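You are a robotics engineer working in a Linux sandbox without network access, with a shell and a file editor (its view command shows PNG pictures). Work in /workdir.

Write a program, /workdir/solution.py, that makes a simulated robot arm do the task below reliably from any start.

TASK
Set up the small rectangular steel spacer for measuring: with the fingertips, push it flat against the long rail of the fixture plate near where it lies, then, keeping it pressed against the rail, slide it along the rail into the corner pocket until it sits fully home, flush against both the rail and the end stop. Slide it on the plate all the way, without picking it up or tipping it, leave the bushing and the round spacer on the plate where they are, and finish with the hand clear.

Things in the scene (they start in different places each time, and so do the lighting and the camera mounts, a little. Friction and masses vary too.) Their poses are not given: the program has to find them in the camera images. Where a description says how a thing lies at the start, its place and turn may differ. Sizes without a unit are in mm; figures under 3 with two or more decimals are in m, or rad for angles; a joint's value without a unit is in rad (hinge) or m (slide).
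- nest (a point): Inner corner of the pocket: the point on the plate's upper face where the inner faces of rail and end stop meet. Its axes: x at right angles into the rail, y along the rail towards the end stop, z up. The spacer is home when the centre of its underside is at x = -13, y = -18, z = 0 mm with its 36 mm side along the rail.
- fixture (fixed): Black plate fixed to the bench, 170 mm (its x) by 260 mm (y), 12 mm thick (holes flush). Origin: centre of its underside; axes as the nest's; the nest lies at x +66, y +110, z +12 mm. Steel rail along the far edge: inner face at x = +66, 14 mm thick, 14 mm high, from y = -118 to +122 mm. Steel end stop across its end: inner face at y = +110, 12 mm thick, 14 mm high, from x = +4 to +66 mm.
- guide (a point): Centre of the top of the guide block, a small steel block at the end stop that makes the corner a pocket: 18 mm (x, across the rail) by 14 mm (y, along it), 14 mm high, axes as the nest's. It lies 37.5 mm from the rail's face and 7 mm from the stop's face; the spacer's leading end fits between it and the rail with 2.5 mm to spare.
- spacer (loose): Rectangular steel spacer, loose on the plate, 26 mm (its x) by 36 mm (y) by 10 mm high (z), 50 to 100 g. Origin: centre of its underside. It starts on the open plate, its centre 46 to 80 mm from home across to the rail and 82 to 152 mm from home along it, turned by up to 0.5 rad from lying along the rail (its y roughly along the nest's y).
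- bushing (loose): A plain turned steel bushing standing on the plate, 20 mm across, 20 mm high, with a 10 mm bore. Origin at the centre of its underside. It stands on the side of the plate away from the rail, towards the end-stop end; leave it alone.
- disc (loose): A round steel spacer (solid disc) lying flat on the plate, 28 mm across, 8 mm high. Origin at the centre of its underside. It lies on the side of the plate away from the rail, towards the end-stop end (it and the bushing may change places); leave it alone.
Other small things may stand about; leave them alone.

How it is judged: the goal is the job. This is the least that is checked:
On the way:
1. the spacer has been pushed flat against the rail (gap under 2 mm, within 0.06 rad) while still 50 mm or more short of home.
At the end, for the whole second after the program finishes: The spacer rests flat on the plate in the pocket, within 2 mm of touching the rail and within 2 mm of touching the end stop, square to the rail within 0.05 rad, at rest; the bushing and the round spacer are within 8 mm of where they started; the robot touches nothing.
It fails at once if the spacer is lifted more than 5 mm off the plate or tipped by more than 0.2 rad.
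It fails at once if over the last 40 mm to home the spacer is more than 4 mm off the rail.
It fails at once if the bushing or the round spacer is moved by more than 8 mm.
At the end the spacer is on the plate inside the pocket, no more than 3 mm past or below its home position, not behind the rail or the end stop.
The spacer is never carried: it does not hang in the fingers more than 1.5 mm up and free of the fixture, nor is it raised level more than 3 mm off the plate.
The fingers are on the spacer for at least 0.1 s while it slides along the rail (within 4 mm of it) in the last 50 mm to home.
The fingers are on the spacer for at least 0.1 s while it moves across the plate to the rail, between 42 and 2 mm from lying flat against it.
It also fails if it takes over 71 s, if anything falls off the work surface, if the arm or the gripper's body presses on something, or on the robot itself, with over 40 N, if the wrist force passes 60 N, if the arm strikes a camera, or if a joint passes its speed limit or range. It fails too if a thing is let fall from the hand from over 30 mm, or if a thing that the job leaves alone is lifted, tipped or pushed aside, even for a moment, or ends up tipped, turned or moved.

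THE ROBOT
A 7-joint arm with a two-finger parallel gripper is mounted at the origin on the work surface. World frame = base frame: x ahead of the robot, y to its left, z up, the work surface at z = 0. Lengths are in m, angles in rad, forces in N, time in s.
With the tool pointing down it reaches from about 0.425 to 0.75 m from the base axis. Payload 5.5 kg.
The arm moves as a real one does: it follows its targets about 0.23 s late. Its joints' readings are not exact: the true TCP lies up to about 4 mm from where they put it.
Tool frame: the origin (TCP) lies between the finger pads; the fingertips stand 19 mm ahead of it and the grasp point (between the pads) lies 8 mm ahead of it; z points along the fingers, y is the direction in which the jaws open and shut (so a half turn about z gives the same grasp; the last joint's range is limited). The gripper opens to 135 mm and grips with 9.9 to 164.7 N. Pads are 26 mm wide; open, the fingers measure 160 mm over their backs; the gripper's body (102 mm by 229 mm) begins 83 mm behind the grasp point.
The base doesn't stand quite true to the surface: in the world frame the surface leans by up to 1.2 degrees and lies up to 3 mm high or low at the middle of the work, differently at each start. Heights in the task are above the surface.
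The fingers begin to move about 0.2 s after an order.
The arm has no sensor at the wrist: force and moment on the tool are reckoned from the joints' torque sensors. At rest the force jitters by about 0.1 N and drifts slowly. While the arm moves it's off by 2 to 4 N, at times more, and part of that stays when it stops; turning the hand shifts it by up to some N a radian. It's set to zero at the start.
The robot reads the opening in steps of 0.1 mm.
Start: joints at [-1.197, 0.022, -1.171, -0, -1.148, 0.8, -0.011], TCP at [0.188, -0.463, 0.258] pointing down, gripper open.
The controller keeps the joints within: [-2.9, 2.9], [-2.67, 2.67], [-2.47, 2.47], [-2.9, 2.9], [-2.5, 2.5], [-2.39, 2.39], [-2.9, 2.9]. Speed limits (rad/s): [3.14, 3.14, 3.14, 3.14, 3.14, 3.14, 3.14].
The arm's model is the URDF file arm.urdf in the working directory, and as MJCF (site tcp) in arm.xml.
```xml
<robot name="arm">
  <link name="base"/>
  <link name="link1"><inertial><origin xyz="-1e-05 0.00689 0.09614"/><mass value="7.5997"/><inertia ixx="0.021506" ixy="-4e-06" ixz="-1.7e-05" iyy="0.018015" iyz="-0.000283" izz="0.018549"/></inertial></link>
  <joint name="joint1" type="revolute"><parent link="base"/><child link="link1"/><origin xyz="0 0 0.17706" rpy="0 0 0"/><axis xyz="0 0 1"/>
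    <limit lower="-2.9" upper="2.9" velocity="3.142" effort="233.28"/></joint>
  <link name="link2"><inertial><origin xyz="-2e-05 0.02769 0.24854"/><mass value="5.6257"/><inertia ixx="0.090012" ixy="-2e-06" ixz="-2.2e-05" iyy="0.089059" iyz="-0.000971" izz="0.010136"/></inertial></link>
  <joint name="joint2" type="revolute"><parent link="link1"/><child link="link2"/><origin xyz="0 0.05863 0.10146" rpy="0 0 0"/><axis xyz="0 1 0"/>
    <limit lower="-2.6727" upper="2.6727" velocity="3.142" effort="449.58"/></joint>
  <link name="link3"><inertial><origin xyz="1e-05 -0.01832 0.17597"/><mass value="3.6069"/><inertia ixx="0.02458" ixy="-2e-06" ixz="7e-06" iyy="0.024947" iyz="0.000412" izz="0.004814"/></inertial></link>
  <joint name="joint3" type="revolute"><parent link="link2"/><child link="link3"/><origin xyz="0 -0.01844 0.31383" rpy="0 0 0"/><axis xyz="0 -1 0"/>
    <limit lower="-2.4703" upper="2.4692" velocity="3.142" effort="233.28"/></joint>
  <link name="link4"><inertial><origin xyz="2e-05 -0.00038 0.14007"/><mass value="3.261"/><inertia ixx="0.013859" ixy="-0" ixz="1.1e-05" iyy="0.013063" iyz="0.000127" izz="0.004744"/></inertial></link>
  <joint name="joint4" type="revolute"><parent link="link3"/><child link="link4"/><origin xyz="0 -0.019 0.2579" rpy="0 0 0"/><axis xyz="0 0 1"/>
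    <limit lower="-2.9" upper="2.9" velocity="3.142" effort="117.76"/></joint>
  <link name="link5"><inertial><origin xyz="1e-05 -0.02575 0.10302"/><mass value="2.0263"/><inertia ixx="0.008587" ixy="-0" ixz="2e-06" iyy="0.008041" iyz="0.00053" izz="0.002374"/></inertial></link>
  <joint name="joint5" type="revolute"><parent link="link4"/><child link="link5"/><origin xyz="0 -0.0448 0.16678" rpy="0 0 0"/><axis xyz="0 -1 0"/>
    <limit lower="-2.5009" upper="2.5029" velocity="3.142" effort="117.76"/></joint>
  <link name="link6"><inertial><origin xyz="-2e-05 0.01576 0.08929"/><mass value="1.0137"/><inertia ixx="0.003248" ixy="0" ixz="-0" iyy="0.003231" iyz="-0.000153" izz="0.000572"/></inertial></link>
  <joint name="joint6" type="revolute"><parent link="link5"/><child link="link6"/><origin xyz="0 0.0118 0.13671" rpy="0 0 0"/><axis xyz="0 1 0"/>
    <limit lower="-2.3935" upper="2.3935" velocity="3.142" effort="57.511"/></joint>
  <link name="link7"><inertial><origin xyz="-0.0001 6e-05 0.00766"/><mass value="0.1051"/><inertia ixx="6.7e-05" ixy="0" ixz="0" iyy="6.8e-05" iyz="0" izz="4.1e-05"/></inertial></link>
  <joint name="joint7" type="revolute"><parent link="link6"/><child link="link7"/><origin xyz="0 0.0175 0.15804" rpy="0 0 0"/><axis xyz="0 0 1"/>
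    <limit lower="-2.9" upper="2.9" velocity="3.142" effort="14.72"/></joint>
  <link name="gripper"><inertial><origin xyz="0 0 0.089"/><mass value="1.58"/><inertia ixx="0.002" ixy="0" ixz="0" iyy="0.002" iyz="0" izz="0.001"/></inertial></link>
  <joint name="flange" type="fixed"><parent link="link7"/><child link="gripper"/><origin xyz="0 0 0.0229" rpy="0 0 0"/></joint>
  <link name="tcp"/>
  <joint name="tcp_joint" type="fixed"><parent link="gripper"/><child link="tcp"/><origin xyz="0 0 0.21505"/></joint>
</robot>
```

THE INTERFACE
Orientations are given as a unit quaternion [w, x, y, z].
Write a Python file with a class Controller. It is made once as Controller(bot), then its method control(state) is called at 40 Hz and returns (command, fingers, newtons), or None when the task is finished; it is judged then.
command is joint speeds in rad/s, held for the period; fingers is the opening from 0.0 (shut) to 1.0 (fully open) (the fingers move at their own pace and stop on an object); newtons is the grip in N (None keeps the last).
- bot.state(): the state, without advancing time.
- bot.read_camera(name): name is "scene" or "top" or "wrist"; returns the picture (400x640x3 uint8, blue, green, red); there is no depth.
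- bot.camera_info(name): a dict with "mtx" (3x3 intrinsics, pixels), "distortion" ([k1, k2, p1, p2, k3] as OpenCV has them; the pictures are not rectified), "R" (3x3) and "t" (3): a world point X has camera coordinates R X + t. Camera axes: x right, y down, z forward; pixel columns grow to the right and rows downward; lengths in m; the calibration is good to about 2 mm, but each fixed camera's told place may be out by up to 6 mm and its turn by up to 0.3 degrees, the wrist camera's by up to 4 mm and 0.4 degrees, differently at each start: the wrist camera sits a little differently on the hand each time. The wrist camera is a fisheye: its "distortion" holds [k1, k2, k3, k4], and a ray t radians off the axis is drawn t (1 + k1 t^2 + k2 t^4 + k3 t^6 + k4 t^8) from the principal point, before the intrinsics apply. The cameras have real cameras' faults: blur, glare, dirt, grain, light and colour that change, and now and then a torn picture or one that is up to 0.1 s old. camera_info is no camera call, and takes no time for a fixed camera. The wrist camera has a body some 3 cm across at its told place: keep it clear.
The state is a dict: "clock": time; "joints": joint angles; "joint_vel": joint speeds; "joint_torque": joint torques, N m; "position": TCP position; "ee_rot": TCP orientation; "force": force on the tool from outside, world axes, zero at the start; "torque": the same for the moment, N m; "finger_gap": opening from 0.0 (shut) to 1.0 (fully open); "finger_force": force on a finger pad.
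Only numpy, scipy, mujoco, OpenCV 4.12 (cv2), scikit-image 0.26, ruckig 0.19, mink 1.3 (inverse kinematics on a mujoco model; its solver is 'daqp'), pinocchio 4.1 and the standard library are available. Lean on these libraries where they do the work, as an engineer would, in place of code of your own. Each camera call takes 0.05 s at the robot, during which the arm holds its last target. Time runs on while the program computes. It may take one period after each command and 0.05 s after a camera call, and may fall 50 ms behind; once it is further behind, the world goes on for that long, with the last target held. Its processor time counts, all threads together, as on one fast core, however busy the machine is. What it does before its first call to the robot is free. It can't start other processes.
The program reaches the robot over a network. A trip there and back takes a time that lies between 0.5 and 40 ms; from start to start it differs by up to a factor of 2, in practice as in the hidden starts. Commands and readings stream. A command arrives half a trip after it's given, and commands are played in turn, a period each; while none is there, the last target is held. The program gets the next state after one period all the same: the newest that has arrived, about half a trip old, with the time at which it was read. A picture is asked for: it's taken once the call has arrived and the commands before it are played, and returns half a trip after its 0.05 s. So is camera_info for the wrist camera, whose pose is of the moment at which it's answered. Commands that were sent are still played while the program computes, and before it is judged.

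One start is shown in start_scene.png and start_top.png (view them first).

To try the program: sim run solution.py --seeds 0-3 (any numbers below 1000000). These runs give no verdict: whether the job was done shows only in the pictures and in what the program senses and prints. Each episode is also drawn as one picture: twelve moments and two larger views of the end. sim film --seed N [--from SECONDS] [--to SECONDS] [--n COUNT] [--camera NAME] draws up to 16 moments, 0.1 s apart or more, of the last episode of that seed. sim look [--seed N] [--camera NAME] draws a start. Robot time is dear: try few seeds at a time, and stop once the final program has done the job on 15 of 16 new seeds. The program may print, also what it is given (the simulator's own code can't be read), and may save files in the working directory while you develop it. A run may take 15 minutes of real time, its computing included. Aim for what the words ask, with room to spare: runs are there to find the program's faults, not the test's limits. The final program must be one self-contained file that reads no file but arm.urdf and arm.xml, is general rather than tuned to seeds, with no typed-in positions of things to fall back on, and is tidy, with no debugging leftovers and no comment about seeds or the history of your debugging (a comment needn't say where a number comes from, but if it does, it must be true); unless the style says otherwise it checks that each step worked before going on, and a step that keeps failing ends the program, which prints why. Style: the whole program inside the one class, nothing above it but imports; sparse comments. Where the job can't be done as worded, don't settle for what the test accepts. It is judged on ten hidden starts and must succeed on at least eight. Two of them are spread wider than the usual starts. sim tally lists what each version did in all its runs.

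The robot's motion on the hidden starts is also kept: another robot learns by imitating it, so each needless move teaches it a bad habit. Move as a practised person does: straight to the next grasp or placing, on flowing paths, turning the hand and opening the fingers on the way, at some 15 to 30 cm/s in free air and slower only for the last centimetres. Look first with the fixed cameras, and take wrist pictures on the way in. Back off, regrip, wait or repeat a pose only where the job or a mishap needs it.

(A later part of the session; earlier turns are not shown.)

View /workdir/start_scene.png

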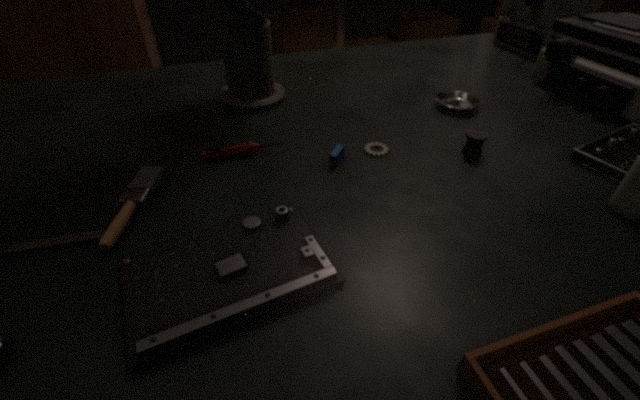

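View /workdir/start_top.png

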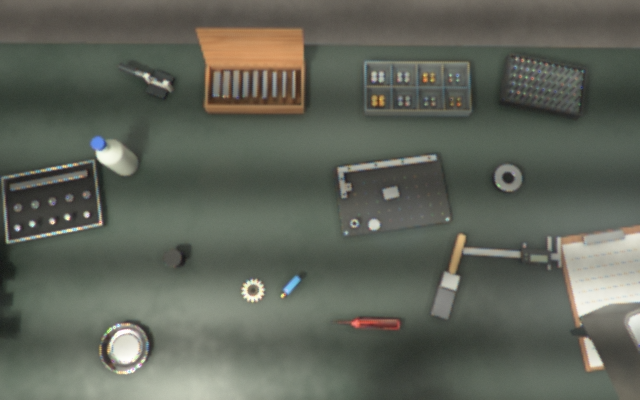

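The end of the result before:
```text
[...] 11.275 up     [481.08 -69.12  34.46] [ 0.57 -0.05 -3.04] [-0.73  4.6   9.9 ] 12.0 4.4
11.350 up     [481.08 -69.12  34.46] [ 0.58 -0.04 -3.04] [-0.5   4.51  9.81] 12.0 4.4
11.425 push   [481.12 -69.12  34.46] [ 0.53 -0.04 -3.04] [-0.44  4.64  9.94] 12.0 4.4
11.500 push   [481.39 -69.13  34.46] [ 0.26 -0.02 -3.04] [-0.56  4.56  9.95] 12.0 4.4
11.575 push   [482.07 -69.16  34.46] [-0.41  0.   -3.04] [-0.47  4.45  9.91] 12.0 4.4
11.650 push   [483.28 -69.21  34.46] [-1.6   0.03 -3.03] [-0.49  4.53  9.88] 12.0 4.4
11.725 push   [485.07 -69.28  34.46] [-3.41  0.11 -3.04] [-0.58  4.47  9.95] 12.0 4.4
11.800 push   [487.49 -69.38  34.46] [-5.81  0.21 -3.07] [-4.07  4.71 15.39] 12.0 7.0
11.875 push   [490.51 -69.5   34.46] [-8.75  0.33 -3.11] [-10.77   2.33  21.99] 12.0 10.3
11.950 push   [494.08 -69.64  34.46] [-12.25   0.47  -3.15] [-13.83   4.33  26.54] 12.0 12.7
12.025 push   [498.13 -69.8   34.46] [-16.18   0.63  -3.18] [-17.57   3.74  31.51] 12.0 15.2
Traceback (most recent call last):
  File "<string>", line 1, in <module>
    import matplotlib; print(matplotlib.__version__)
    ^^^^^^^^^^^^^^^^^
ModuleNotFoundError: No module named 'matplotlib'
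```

```bash
cd /workdir; cat > lj.py <<'E'
import pickle,sys,numpy as np
np.set_printoptions(precision=1,suppress=True,linewidth=220,formatter={'float':lambda v:'%7.1f'%v})
L,P,X=pickle.load(open(sys.argv[1],'rb'))
a,b,n=float(sys.argv[2]),float(sys.argv[3]),int(sys.argv[4])
L=[l for l in L if a<=l['clock']<=b]
q0=L[0]['q']
for l in L[::n]: print('%.3f'%l['clock'],(l['q']-q0)*1e3,(l['joints']-q0)*1e3,l['joint_torque'][[1,2,4,5]])
E
python3 lj.py data/e1_* 0 3.3 3;echo; python3 lj.py data/e1_* 3.3 3.9 1; echo; python3 lj.py data/e1_* 6.8 7.5 2; echo;python3 lj.py data/e1_* 9.7 13 2
python3 - <<'E'
import pickle,glob,cv2,numpy as np
L,P,X=pickle.load(open(glob.glob('data/e1_*')[0],'rb'))
cv2.imwrite('t.png',np.vstack([np.hstack([cv2.resize(p[0][100:340,140:500],None,fx=2.6,fy=2.6,interpolation=cv2.INTER_CUBIC) for p in r]) for r in (P[1:3],P[3:5])]))
E
```

View /workdir/t.png

```text
0.000 [    0.0     0.0     0.0     0.0     0.0     0.0     0.0] [   -0.1     1.6     1.6     0.1     0.2     1.5    -0.0] [  -40.3    47.2     4.2    -0.1]
0.183 [    0.5    -0.4    -0.5    -0.0    -0.2    -0.3    -0.2] [   -0.1     1.6     1.6     0.1     0.2     1.5    -0.0] [  -41.5    48.0     4.1    -0.1]
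0.258 [    2.6    -2.2    -2.5     0.0    -1.1    -1.4    -1.0] [   -0.1     1.6     1.6     0.1     0.2     1.5    -0.0] [  -47.7    45.7     4.0    -0.6]
0.333 [    7.2    -6.2    -7.0     0.0    -2.9    -3.7    -2.6] [   -0.1     1.6     1.6     0.1     0.2     1.5    -0.0] [  -56.4    42.1     3.7    -1.4]
0.408 [   15.1   -12.8   -14.5     0.0    -6.1    -7.8    -5.4] [   -0.1     1.6     1.6     0.1     0.2     1.5    -0.0] [  -73.7    33.8     2.3    -2.6]
0.483 [   26.9   -22.5   -25.4     0.0   -10.7   -13.6    -9.5] [    1.4     0.1     1.3     0.1     0.2     1.5    -0.0] [  -73.9    22.3    -0.4    -4.9]
0.558 [   43.3   -35.3   -39.9     0.0   -16.7   -21.3   -14.6] [    6.2    -4.8    -3.0     0.1    -0.5    -0.5    -1.5] [  -74.2    22.7    -2.6    -4.9]
0.633 [   64.5   -51.0   -57.7     0.0   -24.1   -30.7   -20.8] [   14.5   -12.0   -11.3     0.0    -4.3    -5.9    -4.8] [  -74.5    22.9    -1.7    -5.1]
0.708 [   91.0   -69.3   -78.4     0.0   -32.5   -41.6   -27.6] [   26.5   -21.9   -22.8     0.1    -9.4   -12.2    -8.9] [  -75.1    23.2    -1.8    -5.0]
0.783 [  123.0   -89.5  -101.4     0.0   -41.8   -53.6   -34.7] [   42.7   -34.5   -37.3     0.1   -15.4   -19.9   -13.9] [  -74.3    22.7    -1.8    -5.3]
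0.858 [  160.7  -110.9  -125.9     0.0   -51.4   -66.4   -41.6] [   63.4   -49.6   -54.6     0.0   -22.5   -29.0   -19.7] [  -73.9    22.8    -1.9    -5.2]
0.933 [  204.0  -132.4  -151.0     0.0   -61.0   -79.6   -47.9] [   89.0   -66.9   -74.2     0.1   -30.5   -39.3   -25.9] [  -73.3    22.7    -2.0    -5.1]
1.008 [  252.8  -153.2  -175.8     0.0   -70.0   -92.6   -53.2] [  119.7   -85.9   -95.8     0.0   -39.2   -50.6   -32.5] [  -72.1    22.4    -2.3    -4.9]
1.083 [  306.7  -172.0  -199.4     0.0   -77.9  -105.3   -57.1] [  155.8  -106.0  -118.9     0.1   -48.2   -62.7   -39.0] [  -70.1    21.9    -2.2    -5.0]
1.158 [  364.9  -187.9  -220.8     0.0   -84.2  -117.1   -59.7] [  197.2  -126.4  -142.8     0.1   -57.3   -75.2   -44.9] [  -68.4    22.1    -2.0    -5.0]
1.233 [  426.4  -200.1  -239.4     0.0   -88.5  -127.9   -61.0] [  244.0  -146.2  -166.6     0.1   -66.0   -87.8   -50.1] [  -66.8    23.0    -1.6    -5.2]
1.308 [  490.2  -207.7  -254.6     0.0   -90.5  -137.4   -61.3] [  295.7  -164.5  -189.4     0.1   -73.6  -100.1   -54.1] [  -64.5    23.0    -1.4    -5.3]
1.383 [  554.8  -210.5  -265.9     0.0   -90.1  -145.5   -61.1] [  351.7  -180.2  -210.5     0.1   -80.0  -111.8   -57.0] [  -62.5    22.9    -1.5    -5.1]
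1.458 [  618.7  -208.5  -273.3    -0.0   -87.2  -152.0   -61.0] [  411.0  -192.6  -229.1     0.1   -84.5  -122.6   -58.9] [  -61.0    23.9    -0.9    -5.2]
1.533 [  680.6  -201.8  -276.7    -0.0   -82.1  -157.0   -61.4] [  472.7  -201.0  -244.7     0.1   -86.9  -132.2   -59.8] [  -59.4    23.9    -1.0    -5.1]
1.608 [  739.2  -191.0  -276.5    -0.0   -75.0  -160.5   -62.7] [  535.4  -205.1  -256.8     0.1   -87.4  -140.6   -60.3] [  -58.5    24.2    -0.1    -4.9]
1.683 [  793.4  -177.1  -273.1    -0.0   -66.6  -162.6   -65.1] [  597.9  -205.3  -265.4     0.1   -87.3  -147.7   -60.8] [  -36.6    26.1     5.1    -4.8]
1.758 [  842.5  -160.9  -267.1    -0.0   -57.2  -163.4   -68.6] [  658.8  -205.1  -270.3     0.1   -86.9  -153.0   -61.5] [    6.2    24.0    11.2    -5.1]
1.833 [  886.1  -143.6  -259.3    -0.0   -47.4  -163.2   -73.0] [  717.0  -199.1  -271.3     0.1   -81.6  -156.9   -62.9] [    4.1    25.6    10.0    -4.9]
1.908 [  923.9  -126.2  -250.5    -0.0   -37.8  -162.2   -78.0] [  771.4  -188.1  -271.3     0.1   -73.7  -159.8   -65.2] [    3.5    39.0     9.2    -4.7]
1.983 [  955.9  -109.5  -241.4    -0.0   -28.8  -160.7   -83.2] [  821.3  -174.1  -271.2     0.1   -65.2  -161.3   -68.4] [    1.7    57.6     9.1    -4.5]
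2.058 [  982.2   -94.5  -232.7    -0.0   -20.7  -158.9   -88.3] [  866.1  -158.3  -267.7     0.1   -56.5  -161.5   -72.3] [   -1.2    58.8     9.6    -4.6]
2.133 [ 1003.0   -81.7  -224.9    -0.0   -13.9  -157.2   -92.8] [  905.4  -142.1  -260.8     0.1   -47.3  -161.5   -76.9] [   -1.6    57.9     9.4    -4.2]
2.208 [ 1018.8   -71.4  -218.5    -0.0    -8.5  -155.6   -96.6] [  939.2  -126.4  -252.7     0.1   -38.5  -161.5   -81.6] [   -2.8    57.0     8.7    -2.9]
2.283 [ 1030.0   -63.7  -213.6    -0.0    -4.5  -154.4   -99.5] [  967.5  -111.8  -244.8     0.1   -30.6  -161.5   -86.3] [   -4.2    57.6     9.2    -2.2]
2.358 [ 1037.2   -58.7  -210.4    -0.0    -1.9  -153.6  -101.5] [  990.4   -98.8  -237.2     0.1   -23.6  -161.5   -90.6] [   -3.8    58.0     9.5    -0.3]
2.433 [ 1041.2   -55.9  -208.6    -0.0    -0.4  -153.1  -102.5] [ 1008.2   -86.4  -229.1     0.1   -16.5  -161.5   -94.5] [   -5.8    57.4     8.9     1.7]
2.508 [ 1042.7   -54.8  -207.9    -0.0     0.1  -152.9  -103.0] [ 1021.3   -75.8  -221.8     0.1   -10.4  -161.5   -97.5] [   -7.4    57.5     8.8     3.9]
2.583 [ 1042.9   -54.7  -207.8     0.0     0.2  -152.9  -103.0] [ 1030.3   -67.8  -216.3     0.1    -6.2  -161.3   -99.7] [   -8.4    57.0     8.3     5.8]
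2.658 [ 1042.9   -54.7  -207.8     0.0     0.2  -152.9  -103.0] [ 1036.0   -62.5  -212.6     0.1    -3.6  -158.3  -101.2] [   -8.5    57.2     8.7     4.6]
2.733 [ 1042.9   -54.7  -207.8     0.0     0.2  -152.9  -103.0] [ 1039.3   -59.2  -210.3     0.1    -2.1  -156.3  -102.0] [   -8.7    57.6     9.0     4.6]
2.808 [ 1042.9   -54.7  -207.8     0.0     0.2  -152.9  -103.0] [ 1041.0   -57.4  -208.9     0.1    -1.1  -155.2  -102.5] [   -8.5    57.2     8.9     4.7]
2.883 [ 1042.9   -54.7  -207.8     0.0     0.2  -152.9  -103.0] [ 1041.8   -56.3  -208.1     0.1    -0.5  -154.5  -102.8] [   -8.2    57.0     9.0     4.6]
2.958 [ 1042.9   -54.7  -207.8     0.0     0.2  -152.9  -103.0] [ 1042.3   -55.8  -207.7     0.1    -0.2  -154.0  -102.9] [   -8.1    57.2     9.2     4.5]
3.033 [ 1042.9   -54.7  -207.8     0.0     0.2  -152.9  -103.0] [ 1042.5   -55.5  -207.5     0.1     0.0  -153.6  -103.0] [   -8.0    56.9     9.1     4.6]
3.108 [ 1042.9   -54.7  -207.8     0.0     0.2  -152.9  -103.0] [ 1042.7   -55.3  -207.3     0.1     0.2  -153.4  -103.0] [   -8.0    57.0     9.2     4.5]
3.183 [ 1042.9   -54.7  -207.8     0.0     0.2  -152.9  -103.0] [ 1042.7   -55.2  -207.3     0.1     0.3  -153.2  -103.0] [   -8.0    57.0     9.1     4.5]
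3.258 [ 1042.9   -54.7  -207.8     0.0     0.2  -152.9  -103.0] [ 1042.8   -55.2  -207.3     0.1     0.4  -153.1  -103.0] [   -8.0    57.0     9.0     4.5]

3.308 [    0.0     0.0     0.0     0.0     0.0     0.0     0.0] [   -0.1    -0.5     0.5     0.1     0.2    -0.2     0.0] [   -8.0    56.9     9.0     4.5]
3.333 [   -0.0    -0.0    -0.0    -0.0     0.0    -0.0    -0.0] [   -0.1    -0.5     0.5     0.1     0.2    -0.2     0.0] [   -8.0    57.0     9.2     4.5]
3.358 [    0.0     0.0     0.0     0.0     0.0    -0.0     0.0] [   -0.1    -0.5     0.5     0.1     0.2    -0.2     0.0] [   -7.9    57.0     9.1     4.5]
3.383 [    0.0     0.0    -0.0     0.0     0.0    -0.0     0.0] [   -0.1    -0.5     0.5     0.1     0.2    -0.1     0.0] [   -7.9    57.0     9.2     4.5]
3.408 [    0.0    -0.0    -0.0    -0.0     0.0    -0.0     0.0] [   -0.1    -0.5     0.5     0.1     0.2    -0.1     0.0] [   -7.9    56.9     9.1     4.5]
3.483 [    0.0    -0.0    -0.3    -0.0     0.1    -0.3     0.0] [   -0.0    -0.5     0.6     0.1     0.2    -0.1    -0.0] [   -7.9    56.9     9.1     4.5]
3.508 [    0.0    -0.0    -1.0    -0.0     0.2    -0.8     0.0] [   -0.0    -0.5     0.6     0.1     0.2    -0.1     0.0] [   -7.9    57.0     9.1     4.5]
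3.533 [    0.0    -0.0    -2.4    -0.0     0.4    -1.9     0.0] [   -0.0    -0.5     0.6     0.1     0.2    -0.1     0.0] [   -8.0    56.9     9.0     4.5]
3.558 [    0.0    -0.0    -4.4    -0.0     0.8    -3.5     0.0] [   -0.0    -0.5     0.6     0.1     0.2    -0.1     0.0] [   -8.0    56.8     9.1     4.5]
3.583 [    0.0    -0.1    -7.2    -0.0     1.3    -5.8     0.0] [    0.0    -0.5     0.6     0.1     0.2    -0.1     0.0] [   -7.9    56.4     9.1     4.5]
3.608 [    0.0    -0.1   -10.7    -0.0     2.0    -8.7     0.0] [    0.0    -0.5     0.6     0.1     0.2    -0.1     0.0] [   -8.0    55.4     9.1     4.4]
3.633 [    0.0    -0.1   -15.1    -0.0     2.8   -12.3     0.0] [   -0.0    -0.5     0.6     0.1     0.3    -0.1     0.0] [   -8.1    53.4     9.1     4.1]
3.658 [    0.0    -0.0   -20.3    -0.0     3.8   -16.5     0.0] [   -0.0    -0.5     0.6     0.1     0.3    -0.1     0.0] [   -8.1    50.2     9.3     3.5]
3.683 [    0.0     0.1   -26.1    -0.0     5.0   -21.2     0.0] [    0.0    -0.5     0.6     0.1     0.4    -0.1    -0.0] [   -8.3    45.3     9.3     2.9]
3.708 [    0.0     0.2   -32.6    -0.0     6.3   -26.5     0.0] [    0.0    -0.5     0.6     0.1     0.6    -0.1     0.0] [   -8.5    38.4     9.3     1.8]
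3.733 [    0.0     0.4   -39.6    -0.0     7.8   -32.3     0.0] [    0.0    -0.5     0.6     0.1     0.8    -0.1     0.0] [   -8.6    29.2     9.3     0.3]
3.758 [    0.0     0.7   -47.1    -0.0     9.4   -38.4     0.0] [    0.0    -0.5     0.5     0.1     1.2    -0.1     0.0] [   -8.8    22.0     9.3    -1.6]
3.783 [    0.0     1.2   -54.8    -0.0    11.2   -44.8     0.0] [    0.0    -0.5    -0.6     0.1     1.8    -0.1    -0.0] [   -8.3    19.5     8.7    -4.2]
3.808 [    0.0     1.7   -62.7    -0.0    13.1   -51.3     0.0] [    0.0    -0.5    -2.9     0.1     2.5    -0.3     0.0] [   -7.8    20.4     8.7    -6.4]
3.833 [    0.0     2.3   -70.7    -0.0    15.0   -57.9     0.0] [    0.0    -0.5    -6.3     0.1     3.1    -2.1     0.0] [   -7.0    21.0     9.0    -6.4]
3.858 [    0.0     3.0   -78.6    -0.0    17.0   -64.5     0.0] [    0.0    -0.5   -10.6     0.1     3.8    -5.6     0.0] [   -5.2    20.7     9.3    -6.1]
3.883 [    0.0     3.7   -86.3    -0.0    19.1   -70.9     0.0] [   -0.0    -0.5   -15.7     0.1     4.7   -10.3     0.0] [   -3.5    20.9     9.2    -5.6]

6.817 [    0.0     0.0     0.0     0.0     0.0     0.0     0.0] [   -0.0    -0.5     0.6     0.1     0.2    -0.0     0.0] [   -9.9    25.1     8.0    -4.8]
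6.867 [    0.0     0.1    -0.3    -0.0     0.2    -0.3     0.0] [    0.0    -0.5     0.6     0.1     0.3    -0.0     0.0] [   -9.9    25.1     7.9    -4.8]
6.967 [    0.0     0.4    -0.9    -0.0     0.5    -0.8     0.0] [   -0.0    -0.5     0.6     0.1     0.3    -0.0    -0.0] [   -9.9    25.0     7.9    -4.8]
7.017 [    0.0     0.7    -1.4    -0.0     0.8    -1.4     0.0] [    0.0    -0.5     0.6     0.1     0.2    -0.0    -0.0] [   -9.7    24.7     7.9    -4.8]
7.067 [    0.0     1.0    -2.0    -0.0     1.1    -1.9     0.0] [    0.0    -0.4     0.5     0.1     0.2    -0.0     0.0] [   -9.7    24.7     8.1    -4.9]
7.117 [    0.0     1.3    -2.6    -0.0     1.4    -2.5     0.0] [    0.0    -0.3     0.2     0.1     0.3    -0.0    -0.0] [   -9.6    24.8     8.6    -5.3]
7.167 [    0.0     1.6    -3.2    -0.0     1.7    -3.0     0.0] [    0.0    -0.1    -0.1     0.1     0.3    -0.0     0.0] [   -9.9    25.1     9.0    -5.7]
7.217 [    0.0     1.9    -3.7    -0.0     2.1    -3.6     0.0] [    0.0     0.1    -0.6     0.1     0.5    -0.1     0.0] [   -9.8    25.0     8.3    -5.7]
7.267 [    0.0     2.2    -4.3    -0.0     2.4    -4.1     0.0] [    0.0     0.4    -1.1     0.1     1.2    -1.6     0.0] [   -9.9    25.0     7.8    -4.6]
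7.317 [    0.0     2.5    -4.9    -0.0     2.7    -4.7     0.0] [    0.0     0.6    -1.6     0.1     1.7    -2.6     0.0] [   -9.6    24.7     7.8    -4.7]
7.367 [    0.0     2.8    -5.4    -0.0     3.0    -5.2     0.0] [   -0.0     0.9    -2.1     0.1     2.0    -3.0    -0.0] [   -9.5    24.5     7.8    -4.8]
7.417 [    0.0     3.1    -6.0    -0.0     3.3    -5.8     0.0] [   -0.0     1.2    -2.7     0.1     2.2    -3.4     0.0] [   -9.7    24.9     8.1    -4.9]
7.467 [    0.0     3.4    -6.6    -0.0     3.7    -6.3     0.0] [   -0.0     1.5    -3.2     0.1     2.4    -3.8     0.0] [  -10.0    25.4     8.3    -5.0]

9.717 [    0.0     0.0     0.0     0.0     0.0     0.0     0.0] [    0.0    -1.1     1.6     0.1    -0.4     1.0     0.0] [   -9.7    24.1     7.7    -4.7]
9.767 [   -0.0     0.1    -0.2     0.0     0.1    -0.2    -0.0] [    0.0    -1.0     1.4     0.1    -0.2     0.8     0.0] [   -9.6    24.2     7.8    -4.9]
9.817 [   -0.0     0.2    -0.4    -0.0     0.2    -0.4    -0.0] [    0.0    -0.8     1.2     0.1    -0.1     0.6     0.0] [   -9.7    24.4     7.9    -4.9]
9.867 [   -0.0     0.4    -0.6     0.0     0.4    -0.6    -0.0] [   -0.0    -0.7     1.0     0.1    -0.0     0.4     0.0] [   -9.3    24.1     8.0    -5.0]
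9.917 [   -0.0     0.5    -0.8     0.0     0.5    -0.8    -0.0] [    0.0    -0.7     1.0     0.1     0.0     0.4    -0.0] [   -8.3    23.3     8.2    -5.2]
9.967 [   -0.0    -0.7     1.1     0.0    -0.7     1.1    -0.0] [   -0.0    -0.7     1.0     0.1     0.1     0.5    -0.0] [   -7.6    22.7     8.3    -5.5]
10.017 [   -0.0    -0.7     1.1     0.0    -0.7     1.1    -0.0] [   -0.0    -0.7     0.9     0.1     0.2     0.5     0.0] [   -6.8    22.0     8.4    -5.6]
10.067 [   -0.0    -0.7     1.1     0.0    -0.7     1.1    -0.0] [    0.0    -0.7     0.9     0.1     0.2     0.5    -0.0] [   -8.4    23.2     8.2    -5.5]
10.117 [   -0.0    -0.7     1.1     0.0    -0.7     1.1    -0.0] [    0.0    -0.7     0.9     0.1     0.2     0.5     0.0] [  -10.2    24.5     7.9    -5.2]
10.167 [   -0.0    -0.7     1.1     0.0    -0.7     1.1    -0.0] [    0.0    -0.7     0.9     0.1     0.2     0.5     0.0] [  -11.2    25.4     7.6    -5.0]
10.217 [   -0.0    -0.7     1.1     0.0    -0.7     1.1    -0.0] [    0.0    -0.7     0.9     0.1     0.2     0.5    -0.0] [  -11.8    26.0     7.4    -4.8]
10.267 [   -0.0    -0.7     1.1     0.0    -0.7     1.1    -0.0] [   -0.0    -0.7     0.9     0.1     0.2     0.5     0.0] [  -12.2    26.4     7.2    -4.7]
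10.317 [   -0.0    -0.7     1.1     0.0    -0.7     1.1    -0.0] [    0.0    -0.7     0.9     0.1     0.2     0.5    -0.0] [  -12.4    26.6     7.1    -4.6]
10.367 [   -0.0    -0.7     1.1     0.0    -0.7     1.1    -0.0] [    0.0    -0.7     0.9     0.1     0.2     0.5    -0.0] [  -12.5    26.7     7.0    -4.6]
10.417 [   -0.0    -0.7     1.1     0.0    -0.7     1.1    -0.0] [    0.0    -0.7     0.9     0.1     0.2     0.4    -0.0] [  -12.7    26.8     7.0    -4.5]
10.467 [   -0.0    -0.7     1.1     0.0    -0.7     1.1    -0.0] [    0.0    -0.7     0.9     0.1     0.2     0.5    -0.0] [  -12.7    26.9     6.9    -4.5]
10.517 [   -0.0    -0.7     1.1     0.0    -0.7     1.1    -0.0] [    0.0    -0.7     0.9     0.1     0.2     0.5    -0.0] [  -12.7    26.9     6.9    -4.5]
10.625 [   -0.0    -0.8     1.3     0.0    -0.8     1.3    -0.0] [    0.0    -0.7     0.9     0.1     0.2     0.5    -0.0] [  -12.8    27.0     6.9    -4.4]
10.675 [   -0.0    -1.3     2.2     0.0    -1.3     2.1    -0.0] [    0.0    -0.7     0.9     0.1     0.2     0.5    -0.0] [  -12.8    26.9     6.8    -4.5]
10.725 [   -0.0    -2.1     3.5     0.0    -2.1     3.4    -0.0] [    0.0    -0.7     0.9     0.1     0.2     0.5     0.0] [  -13.2    27.3     6.8    -4.4]
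10.775 [   -0.0    -2.8     4.7     0.0    -2.8     4.6    -0.0] [   -0.0    -0.7     0.9     0.1     0.2     0.5    -0.0] [  -14.7    28.5     6.5    -4.2]
10.825 [   -0.0    -3.1     5.2     0.0    -3.1     5.1    -0.0] [    0.0    -0.7     0.9     0.1     0.2     0.5    -0.0] [  -17.5    30.8     6.0    -3.7]
10.875 [    0.0    -3.1     5.2    -0.0    -3.2     5.1     0.0] [    0.0    -0.7     0.9     0.1     0.2     0.5    -0.0] [  -20.9    33.6     5.2    -3.1]
10.925 [    0.0    -3.1     5.2    -0.0    -3.2     5.1     0.0] [   -0.0    -0.7     0.9     0.1     0.2     0.5    -0.0] [  -23.7    36.1     4.4    -2.5]
10.975 [    0.0    -3.1     5.2    -0.0    -3.2     5.1     0.0] [    0.0    -0.7     0.9     0.1     0.2     0.5    -0.0] [  -25.4    37.8     3.9    -2.1]
11.025 [    0.0    -3.1     5.2    -0.0    -3.2     5.1     0.0] [    0.0    -0.7     0.9     0.1     0.2     0.5    -0.0] [  -26.5    38.8     3.5    -1.7]
11.075 [    0.0    -3.1     5.2    -0.0    -3.2     5.1     0.0] [    0.0    -0.7     0.9     0.1     0.2     0.5    -0.0] [  -27.2    39.4     3.1    -1.5]
11.125 [    0.0    -3.1     5.2    -0.0    -3.2     5.1     0.0] [   -0.0    -0.7     0.9     0.1     0.2     0.5     0.0] [  -27.6    39.9     3.0    -1.3]
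11.175 [    0.0    -3.1     5.2    -0.0    -3.2     5.1     0.0] [    0.0    -0.7     0.9     0.1     0.2     0.5     0.0] [  -27.8    40.1     2.9    -1.2]
11.225 [    0.0    -3.1     5.2    -0.0    -3.2     5.1     0.0] [    0.0    -0.7     0.9     0.1     0.2     0.5     0.0] [  -28.0    40.3     2.8    -1.2]
11.275 [    0.0    -3.1     5.2    -0.0    -3.2     5.1     0.0] [    0.0    -0.7     0.9     0.1     0.2     0.5     0.0] [  -28.1    40.5     2.7    -1.1]
11.325 [    0.0    -3.1     5.2    -0.0    -3.2     5.1     0.0] [    0.0    -0.7     0.9     0.1     0.2     0.5     0.0] [  -28.2    40.5     2.7    -1.1]
11.375 [    0.0    -3.1     5.2    -0.0    -3.2     5.1     0.0] [    0.0    -0.7     0.9     0.1     0.2     0.5    -0.0] [  -28.2    40.5     2.7    -1.1]
11.425 [    0.0    -3.0     5.3    -0.0    -3.1     5.2     0.0] [    0.0    -0.7     0.9     0.1     0.2     0.5    -0.0] [  -28.2    40.6     2.6    -1.1]
11.475 [    0.0    -2.6     5.7    -0.0    -2.9     5.3     0.0] [    0.0    -0.7     0.9     0.1     0.2     0.5    -0.0] [  -28.2    40.6     2.7    -1.1]
11.525 [    0.1    -1.7     6.5    -0.0    -2.6     5.7     0.1] [   -0.0    -0.7     0.9     0.1     0.2     0.5     0.0] [  -27.9    40.7     2.7    -1.1]
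11.575 [    0.2    -0.3     7.9    -0.0    -2.0     6.2     0.2] [    0.0    -0.7     0.9     0.1     0.2     0.5    -0.0] [  -26.6    41.3     2.8    -1.0]
11.625 [    0.4     1.7     9.8    -0.0    -1.1     7.0     0.4] [    0.0    -0.7     0.9     0.1     0.2     0.5     0.0] [  -23.7    42.7     3.0    -0.9]
11.675 [    0.6     4.4    12.5    -0.0     0.1     8.1     0.6] [   -0.0    -0.7     0.9     0.1     0.2     0.5    -0.0] [  -18.3    45.2     3.4    -0.7]
11.725 [    0.9     7.9    15.9    -0.0     1.6     9.5     0.9] [    0.0    -0.7     0.9     0.1     0.2     0.5     0.0] [   -9.9    49.2     4.2    -0.4]
11.775 [    1.3    12.2    20.0    -0.0     3.4    11.2     1.3] [    0.0    -0.6     0.9     0.1     0.2     0.5    -0.0] [   -2.8    55.0     5.4     0.1]
11.825 [    1.7    17.2    24.8    -0.0     5.5    13.2     1.7] [    0.0     0.5     2.0     0.1    -0.1     0.7    -0.0] [   -3.0    53.5     6.9     0.7]
11.875 [    2.2    22.9    30.4    -0.0     7.9    15.5     2.2] [    0.1     2.3     3.9    -0.0    -0.1     2.1    -0.0] [   -2.1    53.3     8.8    -0.2]
11.925 [    2.7    29.2    36.7    -0.0    10.6    18.1     2.7] [    0.5     5.0     6.5    -0.4    -0.2     4.0    -0.0] [   -1.5    53.4    11.0    -0.8]
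11.975 [    3.3    36.2    43.5    -0.0    13.6    20.9     3.3] [    0.9     8.5    10.0    -0.7    -0.3     6.5    -0.0] [   -0.5    53.4    14.0    -1.7]
12.025 [    3.9    43.7    51.0    -0.0    16.8    24.0     3.9] [    1.2    12.6    14.2    -1.0    -0.3     9.6    -0.1] [    0.2    53.4    17.3    -2.7]
```

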